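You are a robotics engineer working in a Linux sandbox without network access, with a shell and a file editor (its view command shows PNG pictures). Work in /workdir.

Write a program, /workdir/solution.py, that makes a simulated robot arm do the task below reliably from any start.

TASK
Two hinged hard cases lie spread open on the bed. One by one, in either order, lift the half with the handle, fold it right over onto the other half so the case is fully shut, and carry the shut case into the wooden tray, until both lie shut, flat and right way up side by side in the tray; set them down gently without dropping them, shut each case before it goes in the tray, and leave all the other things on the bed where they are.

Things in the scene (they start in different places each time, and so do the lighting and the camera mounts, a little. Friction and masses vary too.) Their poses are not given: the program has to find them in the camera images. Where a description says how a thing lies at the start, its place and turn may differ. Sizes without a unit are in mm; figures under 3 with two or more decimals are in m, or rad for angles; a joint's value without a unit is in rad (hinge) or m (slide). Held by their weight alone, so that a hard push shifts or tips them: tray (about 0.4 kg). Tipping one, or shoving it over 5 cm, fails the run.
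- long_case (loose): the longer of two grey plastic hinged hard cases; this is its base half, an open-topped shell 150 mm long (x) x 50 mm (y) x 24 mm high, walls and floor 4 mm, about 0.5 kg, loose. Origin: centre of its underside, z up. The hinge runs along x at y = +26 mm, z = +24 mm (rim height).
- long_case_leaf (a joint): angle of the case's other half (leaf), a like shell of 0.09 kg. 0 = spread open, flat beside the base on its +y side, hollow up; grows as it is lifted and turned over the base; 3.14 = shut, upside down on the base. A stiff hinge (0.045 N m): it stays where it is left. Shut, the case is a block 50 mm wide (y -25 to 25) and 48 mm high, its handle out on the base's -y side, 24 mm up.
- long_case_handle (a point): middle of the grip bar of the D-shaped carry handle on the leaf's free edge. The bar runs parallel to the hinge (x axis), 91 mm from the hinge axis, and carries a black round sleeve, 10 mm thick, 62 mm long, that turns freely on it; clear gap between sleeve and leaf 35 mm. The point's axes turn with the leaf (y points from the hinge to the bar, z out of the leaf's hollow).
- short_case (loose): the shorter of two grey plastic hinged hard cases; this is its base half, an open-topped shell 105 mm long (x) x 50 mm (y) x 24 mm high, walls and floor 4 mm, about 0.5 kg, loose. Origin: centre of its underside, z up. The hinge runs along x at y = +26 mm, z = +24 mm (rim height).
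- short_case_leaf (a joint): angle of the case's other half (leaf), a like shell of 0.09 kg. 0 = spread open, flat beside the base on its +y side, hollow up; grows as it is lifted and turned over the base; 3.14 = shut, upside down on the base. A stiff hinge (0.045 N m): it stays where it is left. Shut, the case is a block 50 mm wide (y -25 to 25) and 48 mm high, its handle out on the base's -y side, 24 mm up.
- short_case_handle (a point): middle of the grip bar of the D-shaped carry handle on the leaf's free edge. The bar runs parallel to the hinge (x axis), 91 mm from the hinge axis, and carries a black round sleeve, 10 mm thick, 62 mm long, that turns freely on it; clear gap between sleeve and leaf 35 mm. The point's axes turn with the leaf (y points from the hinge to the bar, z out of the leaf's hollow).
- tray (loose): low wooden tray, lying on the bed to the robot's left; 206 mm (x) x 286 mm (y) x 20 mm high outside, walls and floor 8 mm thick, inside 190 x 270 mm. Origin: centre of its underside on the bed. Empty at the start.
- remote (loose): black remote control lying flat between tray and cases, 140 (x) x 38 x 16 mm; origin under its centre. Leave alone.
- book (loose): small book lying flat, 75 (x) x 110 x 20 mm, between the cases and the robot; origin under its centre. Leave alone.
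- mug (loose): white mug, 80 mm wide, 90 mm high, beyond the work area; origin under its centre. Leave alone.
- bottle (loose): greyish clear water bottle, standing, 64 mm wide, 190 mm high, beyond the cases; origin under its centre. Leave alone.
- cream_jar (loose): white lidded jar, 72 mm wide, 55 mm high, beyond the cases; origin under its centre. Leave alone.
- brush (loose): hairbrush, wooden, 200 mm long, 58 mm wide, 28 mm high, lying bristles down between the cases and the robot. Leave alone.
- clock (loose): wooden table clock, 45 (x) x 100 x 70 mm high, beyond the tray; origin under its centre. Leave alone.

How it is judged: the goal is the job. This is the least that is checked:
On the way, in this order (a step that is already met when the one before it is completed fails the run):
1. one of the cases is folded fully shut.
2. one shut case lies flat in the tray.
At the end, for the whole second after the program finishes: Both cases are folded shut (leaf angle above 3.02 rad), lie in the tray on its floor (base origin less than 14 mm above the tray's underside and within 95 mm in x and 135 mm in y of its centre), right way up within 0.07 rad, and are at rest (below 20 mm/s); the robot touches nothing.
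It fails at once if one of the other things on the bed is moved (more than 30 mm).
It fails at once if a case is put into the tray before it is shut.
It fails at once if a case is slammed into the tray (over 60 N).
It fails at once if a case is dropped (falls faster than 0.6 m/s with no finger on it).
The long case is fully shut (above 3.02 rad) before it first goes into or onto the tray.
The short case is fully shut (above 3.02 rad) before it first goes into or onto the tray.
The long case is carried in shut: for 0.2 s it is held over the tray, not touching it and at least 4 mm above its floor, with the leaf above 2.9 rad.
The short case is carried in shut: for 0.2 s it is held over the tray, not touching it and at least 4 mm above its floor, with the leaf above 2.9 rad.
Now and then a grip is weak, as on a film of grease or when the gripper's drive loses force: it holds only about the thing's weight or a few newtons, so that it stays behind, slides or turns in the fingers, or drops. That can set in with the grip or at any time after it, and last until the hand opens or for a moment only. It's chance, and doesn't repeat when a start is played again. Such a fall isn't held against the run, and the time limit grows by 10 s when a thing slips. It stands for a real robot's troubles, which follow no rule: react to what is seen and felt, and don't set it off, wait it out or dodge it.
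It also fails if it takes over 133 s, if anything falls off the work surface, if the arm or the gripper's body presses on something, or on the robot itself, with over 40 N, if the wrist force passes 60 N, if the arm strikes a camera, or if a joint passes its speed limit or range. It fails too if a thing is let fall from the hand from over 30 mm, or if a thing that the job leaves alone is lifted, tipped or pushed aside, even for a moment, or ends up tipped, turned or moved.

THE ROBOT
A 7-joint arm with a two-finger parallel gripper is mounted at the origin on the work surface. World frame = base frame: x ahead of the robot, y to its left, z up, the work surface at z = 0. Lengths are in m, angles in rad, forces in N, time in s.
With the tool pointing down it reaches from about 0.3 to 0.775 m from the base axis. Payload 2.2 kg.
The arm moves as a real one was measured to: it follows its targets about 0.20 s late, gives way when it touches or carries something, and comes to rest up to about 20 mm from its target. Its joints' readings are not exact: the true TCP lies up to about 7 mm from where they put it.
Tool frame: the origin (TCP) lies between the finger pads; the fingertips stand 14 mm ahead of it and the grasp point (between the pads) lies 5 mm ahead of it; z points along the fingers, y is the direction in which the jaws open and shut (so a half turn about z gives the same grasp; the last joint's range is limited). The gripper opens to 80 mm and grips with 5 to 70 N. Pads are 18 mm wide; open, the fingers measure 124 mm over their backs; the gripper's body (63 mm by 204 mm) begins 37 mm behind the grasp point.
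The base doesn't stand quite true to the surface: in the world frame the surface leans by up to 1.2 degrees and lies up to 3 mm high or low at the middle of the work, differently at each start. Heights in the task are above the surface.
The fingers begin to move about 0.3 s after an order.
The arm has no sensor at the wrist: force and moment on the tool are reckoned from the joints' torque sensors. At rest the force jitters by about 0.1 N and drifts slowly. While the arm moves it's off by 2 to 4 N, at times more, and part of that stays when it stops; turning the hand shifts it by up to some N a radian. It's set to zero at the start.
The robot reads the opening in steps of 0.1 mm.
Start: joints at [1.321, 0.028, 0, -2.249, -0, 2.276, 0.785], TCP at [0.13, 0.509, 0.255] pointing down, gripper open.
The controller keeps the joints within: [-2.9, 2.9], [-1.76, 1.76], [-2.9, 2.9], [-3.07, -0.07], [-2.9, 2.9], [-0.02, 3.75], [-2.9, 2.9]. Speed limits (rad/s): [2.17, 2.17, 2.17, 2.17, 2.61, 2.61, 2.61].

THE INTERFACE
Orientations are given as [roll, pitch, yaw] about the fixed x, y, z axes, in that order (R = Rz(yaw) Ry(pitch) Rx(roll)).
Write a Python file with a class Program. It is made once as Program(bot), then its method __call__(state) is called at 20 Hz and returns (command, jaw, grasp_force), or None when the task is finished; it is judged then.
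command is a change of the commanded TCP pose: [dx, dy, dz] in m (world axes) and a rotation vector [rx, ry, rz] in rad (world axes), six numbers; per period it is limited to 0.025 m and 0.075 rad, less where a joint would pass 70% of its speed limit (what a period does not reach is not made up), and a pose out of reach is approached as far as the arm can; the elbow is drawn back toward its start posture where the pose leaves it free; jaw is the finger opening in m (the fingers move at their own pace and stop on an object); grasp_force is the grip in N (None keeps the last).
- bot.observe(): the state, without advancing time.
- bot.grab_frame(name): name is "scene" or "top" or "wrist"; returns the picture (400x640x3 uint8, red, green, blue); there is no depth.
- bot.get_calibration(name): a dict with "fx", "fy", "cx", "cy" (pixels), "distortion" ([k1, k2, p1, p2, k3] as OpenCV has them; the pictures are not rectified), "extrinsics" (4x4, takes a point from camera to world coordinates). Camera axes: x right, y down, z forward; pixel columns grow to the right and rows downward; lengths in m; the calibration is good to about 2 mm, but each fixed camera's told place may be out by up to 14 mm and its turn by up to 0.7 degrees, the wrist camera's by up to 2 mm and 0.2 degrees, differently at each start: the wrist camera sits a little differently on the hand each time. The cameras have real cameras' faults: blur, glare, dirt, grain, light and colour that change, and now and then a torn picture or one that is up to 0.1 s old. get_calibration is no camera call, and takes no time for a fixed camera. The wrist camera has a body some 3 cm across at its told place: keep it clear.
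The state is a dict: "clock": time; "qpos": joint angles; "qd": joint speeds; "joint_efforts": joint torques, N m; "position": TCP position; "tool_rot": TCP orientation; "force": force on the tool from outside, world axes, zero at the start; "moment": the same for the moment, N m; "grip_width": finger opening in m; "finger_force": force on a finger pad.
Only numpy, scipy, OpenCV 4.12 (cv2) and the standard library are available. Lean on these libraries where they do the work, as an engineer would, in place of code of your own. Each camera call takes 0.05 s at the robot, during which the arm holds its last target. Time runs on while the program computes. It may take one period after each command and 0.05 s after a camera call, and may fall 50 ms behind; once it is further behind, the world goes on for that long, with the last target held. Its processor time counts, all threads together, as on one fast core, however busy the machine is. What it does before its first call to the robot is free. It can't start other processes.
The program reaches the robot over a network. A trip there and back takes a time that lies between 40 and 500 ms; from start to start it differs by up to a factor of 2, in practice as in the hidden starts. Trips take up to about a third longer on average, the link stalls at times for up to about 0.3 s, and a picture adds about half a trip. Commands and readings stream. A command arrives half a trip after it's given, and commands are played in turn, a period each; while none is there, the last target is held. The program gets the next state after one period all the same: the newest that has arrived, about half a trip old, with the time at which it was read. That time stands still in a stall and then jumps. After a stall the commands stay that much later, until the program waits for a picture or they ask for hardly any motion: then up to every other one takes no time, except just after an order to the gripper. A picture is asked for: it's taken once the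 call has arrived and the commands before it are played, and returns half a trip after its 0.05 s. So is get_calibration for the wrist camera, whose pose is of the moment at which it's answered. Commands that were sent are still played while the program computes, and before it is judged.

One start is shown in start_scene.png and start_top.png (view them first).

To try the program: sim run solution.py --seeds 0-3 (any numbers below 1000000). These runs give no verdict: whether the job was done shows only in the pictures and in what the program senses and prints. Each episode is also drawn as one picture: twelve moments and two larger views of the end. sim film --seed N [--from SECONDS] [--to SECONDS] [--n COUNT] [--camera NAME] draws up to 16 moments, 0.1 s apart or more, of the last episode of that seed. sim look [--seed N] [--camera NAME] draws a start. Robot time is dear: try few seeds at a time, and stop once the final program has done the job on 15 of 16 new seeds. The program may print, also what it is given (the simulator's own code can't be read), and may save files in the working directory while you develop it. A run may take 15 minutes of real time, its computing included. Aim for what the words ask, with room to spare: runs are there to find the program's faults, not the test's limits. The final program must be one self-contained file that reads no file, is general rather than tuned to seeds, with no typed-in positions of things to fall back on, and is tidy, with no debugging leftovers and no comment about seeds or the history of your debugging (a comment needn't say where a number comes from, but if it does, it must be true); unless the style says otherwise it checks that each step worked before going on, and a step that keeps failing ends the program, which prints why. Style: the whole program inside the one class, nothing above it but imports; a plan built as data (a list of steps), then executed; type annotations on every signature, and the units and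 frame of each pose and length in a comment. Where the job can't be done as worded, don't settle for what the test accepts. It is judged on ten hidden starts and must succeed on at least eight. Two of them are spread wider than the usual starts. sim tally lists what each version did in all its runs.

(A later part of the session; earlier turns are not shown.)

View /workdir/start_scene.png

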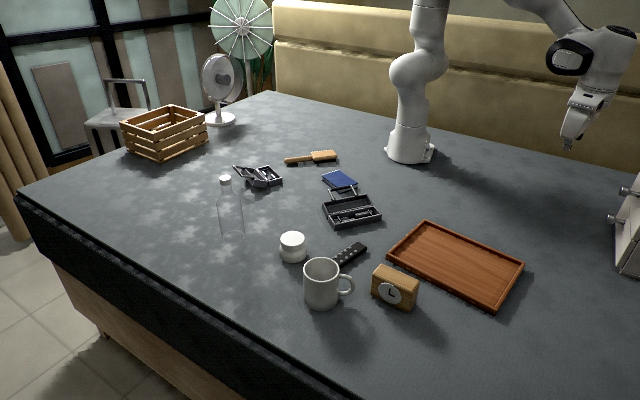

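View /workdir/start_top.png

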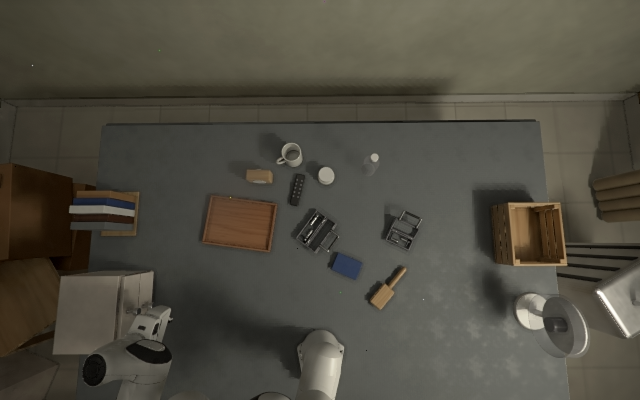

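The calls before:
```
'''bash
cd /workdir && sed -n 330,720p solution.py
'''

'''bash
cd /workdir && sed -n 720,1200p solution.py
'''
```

```text
            slope = np.where(sign == 0, np.abs(slope), slope * sign)
            before, here, after = slope[:, :-2], slope[:, 1:-1], slope[:, 2:]
            crest = (here > before) & (here >= after)
            place = offsets[1:-1] + 0.5 * (after - before) / np.maximum(2 * here - before - after, 1e-9) * crest
            weight = crest * cls._edge_strength(profile, normal, sign)[:, 1:-1]
            weight /= (1 + (place / (0.6 * reach)) ** 2) ** 2
            pick = np.arange(len(weight)), weight.argmax(1)
            weighted = jacobian.T * seen[0, use] * weight[pick] / reach ** 2
            pose = pose + np.linalg.solve(weighted @ jacobian + np.diag(spread ** -2.0),
                                          weighted @ place[pick] + (prior - pose) / spread ** 2)
        return pose

    @classmethod
    def _scan(cls, view: View, field: np.ndarray, body: Body, poses: np.ndarray, half: float, step: float,
              count: int) -> list[np.ndarray]:
        """Slides each of the body poses (n, 7) up to half (m) each way in world x and y, in steps of step (m).
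        Gives the count best poses, each at its best place."""
        steps = step * np.arange(-round(half / step), round(half / step) + 1)
        shifts = np.array(list(itertools.product(steps, steps)))
        image_shifts = np.float32(shifts @ view.matrix[:, :2].T)[:, None]
        results = []
        for pose, *projected in zip(poses, *cls._project(view._replace(rows=10 * view.rows), body, poses)):
            image, normal, sign, weight = (np.float32(part[projected[-1] > 0.3]) for part in projected)
            if len(weight):
                moved = image + image_shifts
                evidence = cls._edge_strength(cls._sample(field[:view.rows], moved[..., :2] / moved[..., 2:]), normal, sign)
                evidence = (evidence - cls.CHANCE) @ weight
                results.append((evidence.max(), pose + np.append(shifts[evidence.argmax()], np.zeros(5))))
        return [pose for _, pose in sorted(results, key=lambda result: -result[0])[:count]]

    @staticmethod
    def _varied(pose: np.ndarray, yaws: Iterable[float], angles: Iterable[float], lifts: Iterable[float] = (0,)) -> np.ndarray:
        """Copies of a body pose, turned by the yaws (rad), with the leaf angles (rad) and raised by the lifts (m)."""
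        return np.array([[*pose[:2], pose[2] + lift, *pose[3:5], pose[5] + yaw, angle]
                         for yaw, angle, lift in itertools.product(yaws, angles, lifts)])

    def _guess_open_case(self, view: View, field: np.ndarray, case: Body, centre: np.ndarray) -> list[np.ndarray]:
        """Likely body poses of an open case near centre (m, world, on the surface), from the rim of its base."""
        length, width, height = case.size
        lines = (self._frame_lines((0, 0, 0), length, width, 0, False)
                 + self._frame_lines((0, 0, 0), length - 2 * self.SHELL_WALL, width - 2 * self.SHELL_WALL, 1, False))
        scored = self._match(view, view.bright, self._edges(lines, 0.012), centre + [0, 0, height], np.full(2, 0.095),
                             0.0015, np.arange(0, np.pi, 0.045), 0.04)
        rims = [np.array([x, y, centre[2], 0, 0, yaw, 0]) for x, y, yaw in self._peaks(*scored, 6, 4)]
        return [pose for rim in rims for pose in self._scan(
            view, field, case, self._varied(rim, (0, np.pi), np.arange(0, 1.1, 0.07)), 0.0015, 0.0015, 1)]

    def _best_fit(self, view: View, field: np.ndarray, body: Body, guesses: list[np.ndarray],
                  spread: np.ndarray) -> Fit:
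        """Refines each guessed body pose and gives the best fit."""
        if not guesses:
            return self.Fit(np.zeros(7), -np.inf, 0.0)
        poses = np.array([self._refine(view, field, body, pose, spread, (6, 5, 4, 3, 3, 2, 2, 2)) for pose in guesses])
        evidence, strength = self._support(view, field, body, poses)
        best = (evidence * strength).argmax()
        return self.Fit(poses[best], evidence[best], strength[best])

    @staticmethod
    def _likelier(expected: Fit, other: Fit) -> Fit:
        """The expected fit, unless the other is clearly better."""
        return other if other.evidence * other.strength > 1.5 * max(expected.evidence * expected.strength, 1) else expected

    def _fit_near(self, view: View, case: Body) -> Fit:
        """Fits a case that lies close to its last known pose."""
        field, pose = self._sharp_edges(view), case.pose.copy()
        level = np.abs(pose[3:5]).max() < self.LEVEL
        pose[3:5] *= not level
        if pose[6] < self.COVERED_ANGLE:
            poses = self._varied(pose, (-0.025, 0, 0.025), pose[6] + np.arange(-0.25, 0.26, 0.05), (-0.002, 0.002))
            return self._best_fit(view, field, case, self._scan(view, field, case, poses, 0.0165, 0.0015, 6), self.NEW_SPREAD)
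        return self._likelier(*(self._best_fit(
            view, field, case, self._scan(view, field, case, self._varied(pose, np.arange(-0.1, 0.11, 0.02), angles), 0.021, 0.0015, 3),
            self.SHUT_SPREAD if level else self.TILTED_SPREAD) for angles in ([np.pi], [2.9, 2.75, 2.6])))

    def _fit_loose(self, view: View, case: Body, half: float) -> Fit:
        """Fits a case that got away, up to half (m) each way from its last known pose: shut and flat, shut and
        tilted, or open to any angle."""
        field, last = self._sharp_edges(view), case.pose * [1, 1, 1, 0, 0, 1, 1]
        guesses = self._scan(view, field, case, self._varied(last, np.arange(-0.5, 0.51, 0.04), [np.pi]), half, 0.002, 5)
        flat = self._best_fit(view, field, case, guesses, self.SHUT_SPREAD * [1, 1, 2, 1, 1, 1, 1])
        likely = np.array([*flat.pose[:2], *last[2:5], *flat.pose[5:]]) if flat.strength > self.CHANCE else last

        slopes = np.arange(-0.3, 0.31, 0.1)
        poses = [likely + [0, 0, (abs(pitch) * case.size[0] + abs(roll) * case.size[1]) / 2, roll, pitch, 0, 0]
                 for roll, pitch in itertools.product(2 * slopes, slopes)]
        poses = np.vstack([self._varied(pose, (-0.04, 0, 0.04), [np.pi], (0, 0.012)) for pose in poses])
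        tilted = self._best_fit(view, field, case, self._scan(view, field, case, poses, 0.02, 0.002, 5), self.TILTED_SPREAD)

        poses = np.vstack([self._varied(pose, (-0.06, 0, 0.06), np.arange(0, 2.95, 0.06)) for pose in (likely, last)])
        guesses = self._scan(view, field, case, poses, 0.016, 0.002, 5) + self._guess_open_case(view, field, case, last[:3])
        return self._likelier(self._likelier(flat, tilted), self._best_fit(view, field, case, guesses, self.NEW_SPREAD))

    def _slide_in_hand(self, view: View, case: Body, half_turns: int) -> tuple[float, float]:
        """How far a carried case has slid down between the pads (m) and turned between them (rad)."""
        field, hand = self._sharp_edges(view), self._hand()
        case, fits = self._case(case.name, case.size[0], spacing=0.003), []
        for slides, pitches in ((np.arange(-0.004, 0.007, 0.002), (-0.06, 0, 0.06)),
                                (np.arange(0.0, 0.036, 0.003), np.arange(-0.6, 0.61, 0.12))):
            turns = [Rotation.from_euler("xyz", hand[[4, 5, 3]]) * Rotation.from_euler("yz", [pitch, -half_turns * np.pi])
                     for pitch in pitches]
            poses = np.array([[*(hand[:3] - turn.apply(self.CASE_GRIP + [0, 0, slide])), *turn.as_euler("xyz"), np.pi]
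                              for slide, turn in itertools.product(slides, turns)])
            fits.append(self._best_fit(view, field, case, self._scan(view, field, case, poses, 0.006, 0.001, 3), self.HELD_SPREAD))
        pose = self._likelier(*fits).pose
        return hand[2] - self.CASE_GRIP[2] * np.cos(pose[4]) - pose[2], abs(pose[4])

    # ------------------------------------------------------------------ the map of the bed

    def _find_thing(self, view: View, name: str, taken: list[Solid]) -> tuple[float, np.ndarray, list[Solid]]:
        """Finds a thing in the top picture, away from the solids already taken.
        Gives its score (0 to 1), its [x, y, yaw] (m and rad, world) and its solids."""
        channel, sign, height, parts = self.THINGS[name]
        lines = []
        for x, size_x, size_y in parts:
            if size_y:
                lines += self._frame_lines((x, 0, 0), size_x, size_y, -sign, False)
                continue
            rings = [(size_x / 2, -sign)] + ([(size_x / 2 - 0.007, sign)] if name == "mug" else [])
            for (radius, lit), angle in itertools.product(rings, np.arange(16) * np.pi / 8):
                out, along = np.array([[np.cos(angle), np.sin(angle), 0], [-np.sin(angle), np.cos(angle), 0]])
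                lines.append((radius * (out - 0.2 * along), radius * (out + 0.2 * along), lit * out, 0.0, False, False))
        extent = max(max(size_x + 2 * abs(x), size_y or 0) for x, size_x, size_y in parts)
        yaws = np.arange(0, np.pi * len(parts), 0.012 / extent) - np.pi / 2 if parts[0][2] else np.zeros(1)
        score, places = self._match(view, getattr(view, channel), self._edges(lines, extent / 10),
                                    np.append(self.MAP_CENTRE, height), self.MAP_HALF, self.MAP_CELL, yaws, 0.05)
        spots = self._peaks(score, np.dstack([places, score]), 40, 4)
        free = self._distance(np.column_stack([spots[:, :2], np.full(len(spots), 0.01)]), taken) > 0.008
        x, y, yaw, quality = spots[free.argmax()]
        axes = Rotation.from_euler("z", yaw).as_matrix()
        solids = []
        for part_x, size_x, size_y in parts:
            size_x = self.WIDEST.get(name, size_x)
            solids.append(self.Solid([x, y, height / 2] + axes[:, 0] * part_x, axes,
                                     np.array([size_x, size_y or size_x, height]) / 2, 0.0 if size_y else size_x / 2))
        if name == "mug":  # its handle is the narrow bright mark just outside the rim
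            turns = Rotation.from_euler("z", np.arange(0, 2 * np.pi, 0.15)).as_matrix()
            image = ([x, y, 0.07] + 0.056 * turns[:, :, 0]) @ view.matrix[:, :3].T + view.matrix[:, 3]
            ring = self._sample(view.bright, image[None, :, :2] / image[None, :, 2:])[0]
            axes = turns[(ring - np.maximum(np.roll(ring, 3), np.roll(ring, -3))).argmax()]
            solids.append(self.Solid([x, y, 0.04] + 0.055 * axes[:, 0], axes, np.array([0.017, 0.010, 0.04])))
        return quality, np.array([x, y, yaw]), solids

    def _busiest_spot(self, view: View, taken: list[Solid]) -> np.ndarray:
        """The place (m, world) within reach with the most fine detail in the top picture, the solids aside."""
        corner = np.append(self.MAP_CENTRE - self.MAP_HALF, self.SHELL_HEIGHT)
        flat = self._flatten(view, view.bright, corner, 2 * self.MAP_HALF, self.MAP_CELL)
        detail = np.minimum(np.abs(flat - cv2.GaussianBlur(flat, (0, 0), 2.5)), 0.1)
        grid = np.meshgrid(*(c + self.MAP_CELL * np.arange(n) for c, n in zip(corner, flat.shape[::-1])))
        places = np.dstack([*grid, np.zeros_like(flat)])
        detail *= (self._distance(places, taken) > 0.02) & (np.abs(np.hypot(*grid) - 0.56) < 0.27)
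        return self._peaks(cv2.GaussianBlur(detail, (0, 0), 13), places, 1, 1)[0]

    def _map_error(self, view: View, case: Body) -> np.ndarray:
        """What must be added ([x, y], m, world) to a measured case's place in the top picture."""
        expected = case.pose - np.append(self.tray_error, np.zeros(5))
        mapped, = self._scan(view, self._edge_field(view.bright, 0.05), case, expected[None], 0.021, 0.0015, 1)
        return (case.pose - mapped)[:2]

    def _footprint(self, case: Body) -> list[Solid]:
        """Solids that cover a measured case, spread flat, where the uncorrected top picture shows it."""
        shift = np.append(self._map_error(self.top, case), 0)
        return [solid._replace(centre=solid.centre - shift, half=solid.half + [0.005, 0.005, 0.1])
                for solid in self._case_solids(case, np.append(case.pose[:6], 0))]

    @staticmethod
    def _distance(points: np.ndarray, solids: list[Solid]) -> np.ndarray:
        """Distance (m, negative inside) from each point (m, world) to the nearest solid."""
        nearest = np.full(points.shape[:-1], 1.0)
        for solid in solids:
            out = np.abs((points - solid.centre) @ solid.axes) - solid.half + [solid.corner, solid.corner, 0]
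            x, y, z = out[..., 0], out[..., 1], out[..., 2]
            side = np.hypot(np.maximum(x, 0), np.maximum(y, 0)) + np.minimum(np.maximum(x, y), 0) - solid.corner
            nearest = np.minimum(nearest, np.maximum(side, z))
        return nearest

    # ------------------------------------------------------------------ clearance

    def _case_solids(self, case: Body, pose: np.ndarray) -> list[Solid]:
        """Base, leaf and handle of a case at a body pose."""
        (base, base_origin), (leaf, leaf_origin) = ((axes[0], origin[0]) for axes, origin in self._frames(pose[None]))
        half = np.array(case.size) / 2
        return [self.Solid(base_origin + base @ [0, 0, half[2]], base, half),
                self.Solid(leaf_origin + leaf @ [0, 2 * self.HINGE[1], half[2]], leaf, half),
                self.Solid(leaf_origin + leaf @ [0, 0.0995, self.HINGE[2]], leaf, np.array([0.042, 0.0225, 0.005]))]

    def _obstacles(self, case: Body, with_tray: bool = True) -> list[Solid]:
        """All that must be kept clear of while working on a case, grown by the margin."""
        solids = list(self.things)
        solids += [solid for other in self.cases if other.name != case.name for solid in self._case_solids(other, other.pose)]
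        if with_tray:
            axes, half = Rotation.from_euler("z", self.tray.pose[5]).as_matrix(), np.array(self.TRAY_SIZE) / 2
            for axis, side in itertools.product(np.eye(3)[:2], (-1, 1)):
                centre = self.tray.pose[:3] + axes @ (side * axis * (half - self.TRAY_WALL / 2) + [0, 0, half[2]])
                solids.append(self.Solid(centre, axes, np.where(axis, self.TRAY_WALL / 2, half)))
        return [solid._replace(half=solid.half + self.MARGIN, corner=solid.corner and solid.corner + self.MARGIN[0])
                for solid in solids]

    @staticmethod
    def _outline(half_x: float, half_y: float, heights: Iterable[float], spacing: float = 0.016) -> np.ndarray:
        """Points (m) around a centred rectangle of the given half sizes, at each of the heights."""
        xs, ys = (np.linspace(-half, half, int(2 * half / spacing) + 2) for half in (half_x, half_y))
        return np.array([[x, y, z] for z in heights for x in xs for y in ys if abs(x) == half_x or abs(y) == half_y])

    def _hand_points(self, hands: np.ndarray, jaw: float) -> np.ndarray:
        """Points (m, world) on the fingers, the gripper's body, the wrist and its camera at hand poses (n, 6)."""
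        fingers = [[x, side * (jaw / 2 + thick), z] for x in (-0.01, 0.01) for side in (-1, 1)
                   for thick, z in ((0, -self.FINGERTIP), (0.011, -self.FINGERTIP), (0.016, 0.01))]
        return self._placed(np.vstack([fingers, self.hand_shape]), hands)

    @staticmethod
    def _placed(points: np.ndarray, hands: np.ndarray) -> np.ndarray:
        """Takes points (m) from the hand's upright frame to the world, for each of the hand poses (n, 6)."""
        return points @ Rotation.from_euler("xyz", hands[:, [4, 5, 3]]).as_matrix().transpose(0, 2, 1) + hands[:, None, :3]

    def _intrusion(self, points: np.ndarray, solids: list[Solid]) -> float:
        """How deep (m) any of the points (m, world) lies in any of the solids."""
        points = points.reshape(-1, 3)
        low, high = points.min(0), points.max(0)
        near = [solid for solid in solids
                if (np.abs(solid.centre - (low + high) / 2) < (high - low) / 2 + np.abs(solid.axes) @ solid.half).all()]
        return max(0.0, -self._distance(points, near).min())

    @staticmethod
    def _reachable(hands: np.ndarray) -> bool:
        """Whether the arm's length and the last joint's range allow all the hand poses (n, 6)."""
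        wrist = hands[:, :3] + 0.206 * Rotation.from_euler("xyz", hands[:, [4, 5, 3]]).apply([0, 0, 1])
        last_joint = np.pi / 4 + np.arctan2(wrist[:, 1], wrist[:, 0]) - hands[:, 3]
        return bool((np.hypot(wrist[:, 0], wrist[:, 1]) < 0.785).all() and (np.abs(last_joint) < 2.55).all())

    def _clearest(self, options: Iterable[tuple[float, Any]], intrusion: Callable[[Any], float]) -> tuple[float, Any]:
        """Of (cost, option) pairs, the best by cost and by intrusion (m) into the margins, with its total cost."""
        best = (np.inf, None)
        for cost, option in sorted(options, key=lambda pair: pair[0]):
            if cost >= best[0]:
                break
            best = min(best, (cost + 400 * intrusion(option), option), key=lambda pair: pair[0])
        return best

    # ------------------------------------------------------------------ planning the fold

    @staticmethod
    def _hand_at(pose: np.ndarray, point: np.ndarray, half_turns: float, lean: float = 0.0, back: float = 0.0) -> np.ndarray:
        """The hand pose square to a body pose and leaning (rad) about its x axis, with the TCP back (m) behind a
        point (m, body frame)."""
        body = Rotation.from_euler("xyz", pose[3:6])
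        turn = body * Rotation.from_euler("zx", [half_turns * np.pi, lean])
        lean, nod, yaw = turn.as_euler("xyz")
        yaw += 2 * np.pi * round((pose[5] + half_turns * np.pi - yaw) / (2 * np.pi))
        return np.array([*(pose[:3] + body.apply(point) + turn.apply([0, 0, back])), yaw, lean, nod])

    def _on_leaf(self, point: np.ndarray, angle: float) -> np.ndarray:
        """Where a point (m, case frame with the leaf spread open) lies in the case frame at a leaf angle (rad)."""
        return self.HINGE + Rotation.from_euler("x", angle).apply(point - self.HINGE)

    def _half_turns(self, pose: np.ndarray) -> list[int]:
        """The two nearest ways, in half turns, to square the hand to a body pose."""
        mid_range = np.pi / 4 + np.arctan2(pose[1], pose[0])
        first = int(np.floor((mid_range - pose[5]) / np.pi))
        return [first, first + 1]

    def _fold_stages(self, pose: np.ndarray, fold: Fold, count: int) -> np.ndarray:
        """Body poses of the case from now until the handle is let go."""
        angles = np.linspace(pose[6], self.RELEASE_ANGLE, count)
        stages = np.array([[*pose[:6], angle] for angle in angles])
        if fold.draw:  # pulled while the leaf slopes, the base slides and does not tip
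            at = np.searchsorted(angles, self.DRAW_ANGLE)
            stages = np.insert(stages, at, stages[at], axis=0)
            stages[at + 1:, :3] += Rotation.from_euler("xyz", pose[3:6]).apply([0, fold.draw, 0])
        return stages

    def _hand_on_bar(self, stage: np.ndarray, fold: Fold, back: float = 0.0) -> np.ndarray:
        """The hand pose that holds the bar of a case at a body pose, or stands back (m) from that."""
        lean = np.interp(stage[6], [1.5, 2.6], [fold.lean_start, fold.lean_end])
        bar = self._on_leaf(self.HINGE + [fold.slide, self.BAR_REACH, 0], stage[6])
        return self._hand_at(stage, bar, fold.half_turns, lean, self.BAR_DEPTH + back)

    def _hand_pressing(self, pose: np.ndarray, half_turns: int, angle: float) -> np.ndarray:
        """The hand pose with the fingertips on the leaf's back at a leaf angle (rad)."""
        return self._hand_at(pose, self._on_leaf(self.PRESS_POINT, angle), half_turns, back=self.FINGERTIP)

    def _above(self, hand: np.ndarray) -> np.ndarray:
        """The hand pose raised to the travel height."""
        return np.array([*hand[:2], max(hand[2], self.TRAVEL_Z), *hand[3:]])

    @staticmethod
    def _upright(hand: np.ndarray) -> np.ndarray:
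        """The hand pose with the fingers straight down. Yawing a leaning hand can be too fast for the wrist."""
        return hand * [1, 1, 1, 1, 0, 0]

    def _fold_intrusion(self, case: Body, fold: Fold, obstacles: list[Solid]) -> float:
        """How deep (m) a fold, with the press and the grip after it, enters the margins."""
        stages = self._fold_stages(case.pose, fold, 7)
        shut = np.append(stages[-1, :6], np.pi)
        arc = np.array([self._hand_on_bar(stage, fold) for stage in stages])
        ends = np.array([self._hand_on_bar(stages[0], fold, 0.03), self._hand_pressing(shut, fold.half_turns, np.pi)])
        grip = self._hand_at(shut, self.CASE_GRIP, fold.half_turns)[None]
        if not self._reachable(np.vstack([arc, ends, grip])):
            return np.inf
        points = self._hand_points(np.vstack([arc, ends]), self.JAW_BAR)
        own = max(self._intrusion(points[i], [solid._replace(half=solid.half + 0.005)
                                              for solid in self._case_solids(case, stages[i])[:2]]) for i in (0, len(arc) - 1))
        handle = self._placed(self._outline(0.042, 0.005, [-0.005]), self._hand_at(shut, self._on_leaf(
            self.HINGE + [0, self.BAR_REACH, 0], np.pi), 0)[None])
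        return (own + self._intrusion(points, obstacles) + self._intrusion(self._hand_points(grip, self.JAW_CASE), obstacles)
                + 0.3 * self._intrusion(handle + [0, 0, self.MARGIN[2]], obstacles))

    def _plan_fold(self, case: Body) -> tuple[float, Optional[Fold]]:
        """The best way to fold a case, with its cost."""
        obstacles, options = self._obstacles(case), []
        draws = (0.0, 0.018, 0.036) if case.pose[6] < self.DRAW_ANGLE + 0.2 else (0.0,)
        for fold in itertools.starmap(self.Fold, itertools.product(
                self._half_turns(case.pose), (0.0, 0.2, 0.4, 0.6, -0.25), (0.0, -0.3, -0.55), (0.0, -0.015, 0.015), draws)):
            turn = abs(case.pose[5] + fold.half_turns * np.pi - self.goal[3])
            cost = abs(fold.lean_start) + abs(fold.lean_end) + 25 * abs(fold.slide) + 35 * fold.draw + 0.1 * turn
            options.append((cost, fold))
        return self._clearest(options, lambda fold: self._fold_intrusion(case, fold, obstacles))

    def _plan_raise(self, case: Body) -> tuple[float, Optional[np.ndarray]]:
        """The best way to raise a leaf by an end wall, with its cost: hand poses from just above the grip on."""
        obstacles, options = self._obstacles(case), []
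        for side, turns, lean in itertools.product((-1, 1), self._half_turns(case.pose + [0, 0, 0, 0, 0, np.pi / 2, 0]), (-0.15, 0.0)):
            wall = np.array([side * (case.size[0] - self.SHELL_WALL) / 2, 2 * self.HINGE[1] + 0.002, self.SHELL_HEIGHT - 0.002])
            stages = [(0.0, 0.03)] + [(rise, 0.0) for rise in np.linspace(0, self.RAISE, 12)]
            arc = np.array([self._hand_at(case.pose, self._on_leaf(wall, case.pose[6] + rise), turns + 0.5, lean + rise,
                                          self.BAR_DEPTH + back) for rise, back in stages])
            options.append((0.1 * abs(arc[0, 3] - self.goal[3]) + lean + 0.15, arc))
        return self._clearest(options, lambda arc: self._intrusion(self._hand_points(arc, self.JAW_BAR), obstacles)
                              if self._reachable(arc) else np.inf)

    # ------------------------------------------------------------------ planning the carry

    def _slot(self, side: int, yaw: float) -> np.ndarray:
        """Body pose of a shut case of that yaw (rad, world) in the tray's +y or -y half (side +1 or -1)."""
        handle_outward = side * np.cos(yaw - self.tray.pose[5]) < 0
        offset = Rotation.from_euler("xyz", self.tray.pose[3:6]).apply(
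            [0, side * (0.052 if handle_outward else 0.080), self.TRAY_WALL])
        return np.array([*(self.tray.pose[:3] + offset), 0, 0, yaw, np.pi])

    def _in_tray_frame(self, points: np.ndarray) -> np.ndarray:
        """Takes points (m) from the world to the tray's frame."""
        return Rotation.from_euler("xyz", self.tray.pose[3:6]).inv().apply(points - self.tray.pose[:3])

    def _plan_carry(self, case: Body, side: int) -> tuple[int, np.ndarray, np.ndarray]:
        """Gives the grip's half turns, the route (hand poses: grip, over the bed, set down) and the slot's pose."""
        obstacles, without_tray = self._obstacles(case), self._obstacles(case, with_tray=False)
        share = np.linspace(0, 1, 14)[:, None]
        shape = np.vstack([self._outline(case.size[0] / 2, case.size[1] / 2, [0.0], 0.025),
                           self._outline(0.042, 0.005, [0.019], 0.03) - [0, 0.065, 0]]) - self.CASE_GRIP
        options = []
        for half_turns, end_turns in itertools.product(self._half_turns(case.pose), self._half_turns(self.tray.pose)):
            slot = self._slot(side, self.tray.pose[5] + (end_turns - half_turns) * np.pi)
            start, end = (self._hand_at(pose, self.CASE_GRIP, half_turns) for pose in (case.pose, slot))
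            aside = np.cross([0, 0, 1], end[:3] - start[:3])
            for height, bow in itertools.product((0.062, 0.085, 0.12, 0.21), (0.0, -0.12, 0.12, -0.25, 0.25)):
                route = start + share * (end - start)
                route[:, :3] += 4 * share * (1 - share) * bow * aside
                route[:, 2] = max(start[2], end[2]) - self.TRAY_WALL + height
                route[:, 4:] = 0
                cost = 8 * height + abs(bow) + 0.1 * (abs(end[3] - start[3]) + abs(start[3] - self.goal[3]))
                options.append((cost, (half_turns, np.vstack([start, route, end]), slot)))

        def intrusion(option: tuple[int, np.ndarray, np.ndarray]) -> float:
            half_turns, route, _ = option
            if not self._reachable(route):
                return np.inf
            load = self._placed(shape * [1, (-1.0) ** half_turns, 1], route[1:-1])
            over_things = (self._distance(load * [1, 1, 0] + [0, 0, 0.01], self.things) < 0).any(1).mean()
            return (self._intrusion(self._hand_points(route[:1], self.JAW_CASE), obstacles)
                    + self._intrusion(self._hand_points(route[1:], self.JAW_CASE), without_tray)
                    + self._intrusion(load, obstacles) + 0.002 * over_things)

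        cost, option = self._clearest(options, intrusion)
        if cost > self.NO_ROOM:
            raise self.Setback("there is no room to grip it and take it to the tray")
        return option


    # ------------------------------------------------------------------ motion

    @staticmethod
    def _tool_turn(hand: np.ndarray) -> Rotation:
        """The tool frame's orientation in the world at a hand pose."""
        return Rotation.from_euler("xyz", [np.pi + hand[4], hand[5], hand[3]])

    def _hand(self) -> np.ndarray:
        """The measured hand pose, its yaw within half a turn of the goal's."""
        roll, nod, yaw = self.state["tool_rot"]
        yaw = self.goal[3] + (yaw - self.goal[3] + np.pi) % (2 * np.pi) - np.pi
        return np.array([*self.state["position"], yaw, roll % (2 * np.pi) - np.pi, nod])

    def _drawn_back(self, distance: float) -> np.ndarray:
```

```text
    def _drawn_back(self, distance: float) -> np.ndarray:
        """The goal, drawn back along the fingers by distance (m)."""
        return self.goal + np.append(self._tool_turn(self.goal).apply([0, 0, -distance]), np.zeros(3))

    def _tick(self) -> Action:
        """Sends one command towards the goal, with the trim that makes up for the arm's sag and friction."""
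        target = self.goal + self.trim
        turn = self._tool_turn(target) * self._tool_turn(self.sent).inv()
        command = np.concatenate([target[:3] - self.sent[:3], turn.as_rotvec()])
        self.sent = target
        yield command, self.jaw, self.grip_force
        if self.held_width:
            if abs(self.state["grip_width"] - self.held_width) > 0.005:
                self.held_width = 0.0
                raise self.Setback("it slipped from the fingers")
            if self.state["finger_force"] > 0.5:
                self.last_contact = self._hand()

    def _move(self, hands: Iterable[np.ndarray], speed: float = 0.4, rate: float = 1.4) -> Action:
        """Moves smoothly through hand poses, at up to speed (m/s) and rate (rad/s) taken together."""
        path = np.vstack([self.goal, *hands])
        steps = np.diff(path, axis=0)
        lengths = np.linalg.norm(steps[:, :3], axis=1) / speed + np.linalg.norm(steps[:, 3:] * [1, 1.5, 1.5], axis=1) / rate
        along = np.concatenate([[0], np.cumsum(lengths + 1e-6)])
        count, ramp = int(along[-1] / self.PERIOD) + 1, np.hanning(11)
        pace = np.convolve(np.ones(count), ramp)[1:-1]
        for reached in np.cumsum(pace) / pace.sum() * along[-1]:
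            self.goal = np.array([np.interp(reached, along, column) for column in path.T])
            yield from self._tick()

    def _wait(self, least: float, reading: str, tolerance: float) -> Action:
        """Waits until all commands are played, then at least least s more and until a reading (m) is steady."""
        self.bot.get_calibration("wrist")  # answered only once the commands before it are played
        self.state = self.bot.observe()
        start, recent = self.state["clock"], deque(maxlen=4)
        while self.state["clock"] < start + 2.5:
            yield from self._tick()
            if not recent or self.state["clock"] > recent[-1]["clock"]:
                recent.append(self.state)
            if (self.state["clock"] >= start + least and len(recent) == recent.maxlen
                    and np.ptp([state[reading] for state in recent], axis=0).max() < tolerance):
                return

    def _settle(self) -> Action:
        yield from self._wait(0.3, "position", 0.001)

    def _trim(self) -> Action:
        yield from self._settle()
        self._take_up_error()

    def _take_up_error(self) -> None:
        """Moves the goal to where the hand is, and the difference into the trim. The command stays as it is."""
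        error = np.clip(self.goal - self._hand(), -self.MOST_TRIM, self.MOST_TRIM)
        self.trim = self.trim + error
        self.goal = self.goal - error

    def _approach(self, near: np.ndarray, hand: np.ndarray) -> Action:
        """Comes down to the hand pose near, corrects the arm's error there, and goes on slowly to the pose hand."""
        yield from self._move([self._upright(self._above(near)), self._above(near), near], 0.3)
        yield from self._trim()
        self.trim[2] -= self.CREEP
        self.goal[2] += self.CREEP
        path = [near, hand]
        for _ in range(4):
            before = self.state["force"]
            yield from self._move(path, 0.1)
            yield from self._settle()
            if (np.abs(self._hand() - hand)[:3] < self.GRIP_TOLERANCE).all():
                return
            if np.linalg.norm(self.state["force"] - before) > 10:
                break
            self._take_up_error()
            path = [hand]
        raise self.Setback("the hand does not get to its place")

    def _lower_onto(self, hands: list[np.ndarray], speed: float) -> Action:
        """Follows hand poses at up to speed (m/s), and goes on down until the arm has given way to a support."""
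        path, last = hands, hands[-1]
        for depth in (0.014, 0.021, 0.028):
            yield from self._move([*path, last - [0, 0, depth, 0, 0, 0]], speed)
            yield from self._settle()
            if self._hand()[2] - self.goal[2] > 0.011:
                return
            path = []
        raise self.Setback("the hand meets nothing")

    def _set_jaw(self, jaw: float, force: float) -> Action:
        """Opens or closes the fingers to jaw (m) with force (N), and waits for them."""
        self.jaw, self.grip_force, self.gripping, self.held_width = jaw, force, jaw == 0, 0.0
        yield from self._tick()
        yield from self._wait(0.5, "grip_width", 0.0003)

    def _grip(self, width: float, force: float) -> Action:
        """Closes on something width (m) wide with force (N), and from then on watches that it stays held."""
        yield from self._set_jaw(0.0, force)
        if abs(self.state["grip_width"] - width) > 0.004:
            raise self.Setback(f"the fingers closed to {1000 * self.state['grip_width']:.0f} mm, not {1000 * width:.0f} mm")
        if self.state["finger_force"] < force / 2:
            raise self.Setback(f"the grip is only {self.state['finger_force']:.0f} N")
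        self.held_width = self.state["grip_width"]

    def _travel(self, hand: np.ndarray) -> Action:
        """Goes up to the travel height and over to a hand pose at or above it. The trim is dropped on the way."""
        self.goal, self.trim = self.goal + self.trim, np.zeros(6)
        if self.goal[2] < self.TRAVEL_Z - 0.03:
            top = self._above(self.goal) - [0, 0, 0.015, 0, 0, 0]
            yield from self._move([top, self._upright(top), hand])
        else:
            yield from self._move([hand])

    def _look(self, spot: np.ndarray, height: float, yaw: float) -> Generator[Order, None, View]:
        """Takes a wrist picture with the TCP at height (m) over a spot (m, world) and the hand at yaw (rad)."""
        place = spot[:2] * min(1.0, 0.73 / np.hypot(*spot[:2]))
        yield from self._travel(np.array([*place, height, yaw, 0, 0]))
        yield from self._settle()
        error = self._hand() - self.goal
        lost = error - np.clip(error, -self.USUAL_ERROR, self.USUAL_ERROR)  # motion that the speed limits cut off
        self.goal, self.sent = self.goal + lost, self.sent + lost
        return self._wrist_view()

    def _wrist_view(self, shrink: int = 1) -> View:
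        """A wrist picture, made shrink times smaller. The arm must be at rest."""
        picture = self.bot.grab_frame("wrist")
        self.state = self.bot.observe()
        return self._view("wrist", picture, {**self.wrist, "extrinsics": self._tool_frame() @ self.wrist_mount}, shrink)

    def _tool_frame(self) -> np.ndarray:
        """The measured tool frame in the world (4x4, m)."""
        frame = np.eye(4)
        frame[:3, :3], frame[:3, 3] = Rotation.from_euler("xyz", self.state["tool_rot"]).as_matrix(), self.state["position"]
        return frame

    # ------------------------------------------------------------------ the steps

    def _map_bed(self) -> Action:
        """Finds the tray and the things to keep clear of in the top picture."""
        yield from self._tick()
        self.top = self._view("top", self.bot.grab_frame("top"), self.bot.get_calibration("top"))
        self.things, self.mapped = [], []
        for name in self.THINGS:
            if name == "remote":  # it looks like half a case, so it is sought once the cases are known
                continue
            score, (x, y, yaw), solids = self._find_thing(self.top, name, self.mapped)
            if name in ("tray", "mug", "bottle") and score < 0.3:
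                raise self.Setback(f"the {name} is not to be seen")
            self.mapped += solids
            if name == "tray":
                self.tray.pose = np.array([x, y, 0, 0, 0, yaw, 0])
            else:
                self.things += solids

    def _measure_tray(self) -> Action:
        view = yield from self._look(self.tray.pose[:2] + [0.015, 0], self.SURVEY_Z, 0.0)
        bed, wood = np.percentile(view.warm, (40, 92))
        field = self._edge_field(np.clip(np.float32((view.warm - bed) / (wood - bed + 1e-6)), 0.15, 0.7), 0.05)  # no inner edges
        guesses = self._scan(view, field, self.tray, self._varied(self.tray.pose, (-0.02, 0, 0.02), [0], (-0.007, 0, 0.007)),
                             0.05, 0.002, 3)
        pose, _, strength = self._best_fit(view, field, self.tray, guesses, self.NEW_SPREAD)
        if strength < self.GOOD_FIT:
            raise self.Setback("the tray's outline does not fit the wrist picture")
        self.tray.pose, self.tray_error = pose, pose[:2] - self.tray.pose[:2]

    def _find_case(self) -> Action:
        """Looks at the busiest spot of the top picture that is not accounted for, and measures the case there."""
        spot = self._busiest_spot(self.top, self.mapped + self.barren)
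        centre = spot + np.append(self.tray_error, 0)
        view = yield from self._look(centre + [0.015, 0, 0], self.SURVEY_Z, 0.0)
        field = self._sharp_edges(view)
        known = [solid for case in self.cases if case.pose is not None for solid in self._case_solids(case, case.pose)]
        fits = []
        for case in (case for case in self.cases if case.pose is None):
            guesses = [pose for pose in self._guess_open_case(view, field, case, centre)
                       if self._distance(pose[:3] + [0, 0, 0.02], known) > 0.02]
            fits.append((self._best_fit(view, field, case, guesses, self.NEW_SPREAD), case))
        fit, case = max(fits, key=lambda pair: max(pair[0].evidence, 0) * pair[0].strength)
        if fit.strength < self.GOOD_FIT + 0.08:
            self.barren.append(self.Solid(spot, np.eye(3), np.full(3, 0.03), 0.03))
            raise self.Setback("there is none where the top picture is busiest")
        case.pose = fit.pose
        self.mapped += self._footprint(case)

    def _choose_order(self) -> Action:
        """Fits the map to the measured tray and cases. The case nearer the tray goes first, unless it has less room."""
        yield from self._tick()
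        self.things += self._find_thing(self.top, "remote", self.mapped)[2]
        measured = np.array([body.pose[:2] for body in (self.tray, *self.cases)]) @ [1, 1j]
        errors = np.array([self.tray_error, *(self._map_error(self.top, case) for case in self.cases)]) @ [1, 1j]
        correct = np.polyfit(measured - errors, measured, 1)  # complex: a turn, a scale and a shift
        for solid in self.things:
            place = np.polyval(correct, solid.centre[:2] @ [1, 1j])
            solid.centre[:2] = place.real, place.imag
        self.cases.sort(key=lambda case: 5 * np.linalg.norm(case.pose[:2] - self.tray.pose[:2]) + self._plan_fold(case)[0])

    def _measure_case(self, index: int) -> Action:
        """Measures a case at a slant from its handle's side, where the leaf's angle shows best."""
        case = self.cases[index]
        if case.loose:
            yield from self._search_case(case)
        yaw = min((case.pose[5] + turns * np.pi for turns in self._half_turns(case.pose)),
                  key=lambda yaw: abs(yaw - self.goal[3]) + 9 * (not self._reachable(np.array([[*case.pose[:3], yaw, 0, 0]]))))
        aside = np.interp(case.pose[6], [0.4, 1.2, 2.0], [0.15, 0.06, -0.02])
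        view = yield from self._look(self._hand_at(case.pose, np.array([0, aside, 0]), 0), self.TRAVEL_Z, yaw)
        fit = self._fit_near(view, case)
        if fit.strength < self.GOOD_FIT:
            case.loose = True
            raise self.Setback("its shape does not fit the wrist picture")
        if fit.pose[6] < self.COVERED_ANGLE:  # a slanted view alone gives the height less well
            fit.pose[2] = (fit.pose[2] + case.pose[2]) / 2
        case.pose = fit.pose

    def _search_case(self, case: Body) -> Action:
        """Finds a case again that got away."""
        for height, half in ((self.SURVEY_Z - 0.03, 0.07), (self.SURVEY_Z + 0.07, 0.15)):
            view = yield from self._look(case.pose[:3], height, self.goal[3])
            fit = self._fit_loose(view, case, half)
            if fit.strength > self.GOOD_FIT + 0.05:
                case.pose, case.loose = fit.pose, False
                return
        raise self.Setback("it is not to be found again")

    def _make_room(self, index: int) -> Action:
        """If something stands too near the handle, first raises the leaf by an end wall, the hand turned edgeways."""
        case = self.cases[index]
        if case.pose[6] > 1.2 or (direct := self._plan_fold(case)[0]) < self.TIGHT:
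            return
        cost, arc = self._plan_raise(case)
        raised = np.append(case.pose[:6], case.pose[6] + self.RAISE)
        if cost + self._plan_fold(replace(case, pose=raised))[0] + 1 > direct:
            return
        self.jaw = self.JAW_BAR
        yield from self._approach(arc[0], arc[1])
        yield from self._swing(case, list(arc[1:]), self.SHELL_WALL)
        case.pose = raised
        yield from self._measure_case(index)

    def _fold(self, index: int) -> Action:
        """Takes the handle and swings the leaf over the base until it is nearly shut."""
        case = self.cases[index]
        if case.pose[6] > self.COVERED_ANGLE:
            return
        cost, fold = self._plan_fold(case)
        if cost > self.NO_ROOM:
            raise self.Setback("there is no room for the hand at its handle")
        self.jaw = self.JAW_BAR
        yield from self._approach(self._hand_on_bar(case.pose, fold, 0.025), self._hand_on_bar(case.pose, fold))
        stages = self._fold_stages(case.pose, fold, 40)
        yield from self._swing(case, [self._hand_on_bar(stage, fold) for stage in stages], 2 * self.SLEEVE_RADIUS)
        case.pose = stages[-1]

    def _swing(self, case: Body, arc: list[np.ndarray], width: float) -> Action:
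        """Grips a part of the leaf that is width (m) thick, follows the hand poses of arc, and lets go."""
        case.loose = True
        yield from self._grip(width, self.BAR_FORCE)
        yield from self._move(arc, 0.075, 1.1)
        yield from self._set_jaw(self.JAW_BAR, self.BAR_FORCE)
        yield from self._move([self._drawn_back(0.035)], 0.2)
        case.loose = False

    def _press_shut(self, index: int) -> Action:
        """Follows the leaf's back down with closed fingertips until the leaf rests on the base."""
        case = self.cases[index]
        if case.pose[6] > self.SHUT_ANGLE:
            return
        half_turns = round((self.goal[3] - case.pose[5]) / np.pi)
        arc = [self._hand_pressing(case.pose, half_turns, angle) for angle in np.linspace(case.pose[6] - 0.25, np.pi, 8)]
        start = arc[0] + [0, 0, 0.01, 0, 0, 0]
        self.jaw = 0.0
        self.goal, self.trim = self.goal + self.trim, np.zeros(6)
        yield from self._move([np.array([*start[:2], max(start[2], self.goal[2] - 0.01), *start[3:]]), start], 0.2)
        case.loose = True
        yield from self._lower_onto(arc, 0.05)
        above = self._hand()[2] - arc[-1][2]
        if above > 0.01:
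            raise self.Setback(f"the leaf stops {1000 * above:.0f} mm short")
        case.pose[2] += above
        case.pose[6], case.loose = np.pi, False
        yield from self._move([arc[-1] + [0, 0, 0.02, 0, 0, 0]], 0.2)
        self.jaw = self.JAW_CASE

    def _check_shut(self, index: int) -> Action:
        case = self.cases[index]
        if self.goal[2] < self.TRAVEL_Z - 0.03:  # the hand has been at the case since it was last seen
            yield from self._measure_case(index)
        if case.pose[6] < self.SHUT_ANGLE:
            raise self.Setback(f"its leaf stands at {case.pose[6]:.2f} rad")

    def _is_stowed(self, index: int) -> bool:
        """Whether a case lies shut and flat on the tray's floor, the first one leaving room for the second."""
        case, side = self.cases[index], self.SIDES[index]
        x, y, z = self._in_tray_frame(case.pose[:3])
        corners = [solid.centre + solid.axes @ (solid.half * signs) for solid in self._case_solids(case, case.pose)
                   for signs in itertools.product((-1, 1), repeat=3)]
        leaves_room = index > 0 or (side * self._in_tray_frame(np.array(corners))[:, 1]).min() > -0.008
        return bool(case.pose[6] > self.SHUT_ANGLE and np.abs(case.pose[3:5]).max() < self.LEVEL and leaves_room
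                    and z < self.TRAY_WALL + 0.008 and abs(x) < 0.05 and 0 < side * y < 0.11)

    def _carry(self, index: int) -> Action:
        """Grips the shut case across both shells, takes it to its half of the tray and sets it down."""
        case = self.cases[index]
        if case.carried_in and self._is_stowed(index):
            return
        half_turns, route, slot = self._plan_carry(case, self.SIDES[index])
        self.jaw = self.JAW_CASE
        yield from self._approach(self._hand_at(case.pose, self.CASE_GRIP, half_turns, back=0.048), route[0])
        case.loose, self.slide = True, 0.0
        yield from self._grip(self.CASE_WIDTH, self.CASE_FORCE)
        self.trim[2] += self.SAG
        self.goal[2] -= self.SAG
        try:
            yield from self._move([route[1]], 0.12)
            yield from self._settle()
            self._check_hold(case, half_turns, most_slide=0.007)
            self.goal[:2], self.trim[:2] = self.goal[:2] + self.trim[:2], 0
            yield from self._move([*route[1:-1], route[-1] + [0, 0, 0.042, 0, 0, 0]], 0.25, 1.1)
            yield from self._trim()
            self._check_hold(case, half_turns, most_slide=0.011)
        except self.Setback:
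            yield from self._rescue(case, route, half_turns)
            raise
        case.pose, case.carried_in = slot, True
        yield from self._move([route[-1] + [0, 0, 0.018 + self.slide, 0, 0, 0]], 0.1)
        yield from self._lower_onto([route[-1] + [0, 0, self.slide, 0, 0, 0]], 0.04)
        case.pose[:2] = self._hand()[:2]
        yield from self._set_jaw(self.JAW_CASE - 0.004, self.CASE_FORCE)
        case.loose = False
        yield from self._move([route[-1] + [0, 0, 0.04, 0, 0, 0]], 0.15)

    def _check_hold(self, case: Body, half_turns: int, most_slide: float) -> None:
        """Looks whether the case has slid more than most_slide (m) or has turned in the fingers."""
        slide, turn = self._slide_in_hand(self._wrist_view(shrink=4), case, half_turns)
        self.slide = max(slide, 0.0)
        if slide > most_slide or turn > 0.25:
            raise self.Setback(f"it has slid {1000 * slide:.0f} mm and turned {turn:.1f} rad in the fingers")

    def _rescue(self, case: Body, route: np.ndarray, half_turns: int) -> Action:
        """After a slip on a route: notes where the case fell or, if it is still held, puts it back where it lay."""
        self.held_width = 0.0
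        yield from self._wait(0.4, "grip_width", 0.0003)
        if self.state["grip_width"] < 0.02:
            x, y, _, yaw = self.last_contact[:4]
            in_tray = (np.abs(self._in_tray_frame(self.last_contact[:3])) < np.array(self.TRAY_SIZE) / 2)[:2].all()
            z = self.tray.pose[2] + self.TRAY_WALL if in_tray else case.pose[2]
            case.pose = np.array([x, y, z, 0, 0, yaw - half_turns * np.pi, np.pi])
            return
        passed = 1 + np.linalg.norm(route[1:-1, :2] - self.goal[:2], axis=1).argmin()
        raised = route + [0, 0, self.slide, 0, 0, 0]
        yield from self._move([*raised[passed:0:-1], raised[0] + [0, 0, 0.03, 0, 0, 0]], 0.2, 1.1)
        yield from self._lower_onto([raised[0]], 0.04)

    def _check_stowed(self, index: int) -> Action:
        yield from self._measure_case(index)
        if not self._is_stowed(index):
            raise self.Setback("it does not lie shut and flat in its half of the tray")

    def _back_off(self) -> Action:
        """After a setback low over the bed: lets go and draws the hand straight back."""
        if self.goal[2] > self.TRAVEL_Z - 0.03:
            return
        self.held_width = 0.0
        yield from self._settle()
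        if self.gripping:  # wide enough that a bar caught behind the pads comes free
            yield from self._set_jaw(np.clip(self.state["grip_width"] + 0.016, 0.042, self.JAW_OPEN), self.BAR_FORCE)
        yield from self._move([self._drawn_back(0.045)], 0.15)

    # ------------------------------------------------------------------ the plan and its execution

    def __init__(self, bot: Any) -> None:
        self.cases = [self._case(name, length) for name, length in self.CASE_LENGTHS.items()]
        self.tray = self._tray()
        self.top: Optional[Program.View] = None
        self.things: list[Program.Solid] = []
        self.mapped: list[Program.Solid] = []  # all that is accounted for in the top picture
        self.barren: list[Program.Solid] = []  # spots of the top picture where no case was found
        self.tray_error = np.zeros(2)  # measured less mapped place of the tray, m, world
        # Gripper's body, wrist and wrist camera: m, in the hand's upright frame (the tool frame with z up).
        self.hand_shape = np.vstack([self._outline(0.0315, 0.102, (0.032, 0.065, 0.12)),
                                     self._outline(0.0, 0.09, [0.032]), self._outline(0.05, 0.05, (0.13, 0.18), 0.03),
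                                     self._outline(0.02, 0.02, (0.06, 0.1), 0.03) + [0.0645, 0.014, 0]])
        self.plan = [self.Step("map the bed", self._map_bed), self.Step("measure the tray", self._measure_tray),
                     self.Step("find a case", self._find_case), self.Step("find the other case", self._find_case),
                     self.Step("choose the order", self._choose_order)]
        for index, which in enumerate(("first", "second")):
            self.plan += [self.Step(f"measure the {which} case", self._measure_case, (index,)),
                          self.Step(f"make room at the {which} case", self._make_room, (index,), resume=1),
                          self.Step(f"fold the {which} case", self._fold, (index,), resume=2),
                          self.Step(f"press the {which} case shut", self._press_shut, (index,), resume=3),
                          self.Step(f"check that the {which} case is shut", self._check_shut, (index,), resume=4),
                          self.Step(f"carry the {which} case", self._carry, (index,), resume=5),
                          self.Step(f"check the {which} case in the tray", self._check_stowed, (index,), resume=6)]
        self.run = self._execute()

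        self.bot = bot
        self.wrist = bot.get_calibration("wrist")
        self.state = bot.observe()
        self.wrist_mount = np.linalg.inv(self._tool_frame()) @ self.wrist["extrinsics"]  # camera to tool, m
        self.goal = np.zeros(6)  # hand pose that the arm is meant to have
        self.goal = self._hand()
        self.sent = self.goal  # hand pose last commanded
        self.trim = np.zeros(6)  # commanded less meant hand pose
        self.jaw, self.grip_force = self.JAW_OPEN, self.BAR_FORCE
        self.slide = 0.0  # of the carried case between the pads, m
        self.gripping = False  # the fingers have been closed to hold something
        self.last_contact = self.goal  # hand pose at which the pads last felt what they hold
        self.held_width = 0.0  # m, of what is being held; 0 if nothing is

    def _execute(self) -> Action:
        setbacks, at = Counter(), 0
        while at < len(self.plan):
            step = self.plan[at]
            try:
                yield from step.action(*step.args)
                at += 1
            except self.Setback as setback:
                print(f"{self.state['clock']:.1f} s, {step.name}: {setback}")
                yield from self._back_off()
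                setbacks[at] += 1
                if setbacks[at] >= self.TRIES:
                    print(f"Giving up: could not {step.name} in {self.TRIES} tries.")
                    return
                at -= step.resume
        print(f"{self.state['clock']:.1f} s: both cases lie shut in the tray.")

    def __call__(self, state: dict) -> Optional[Order]:
        self.state = state
        return next(self.run, None)
```

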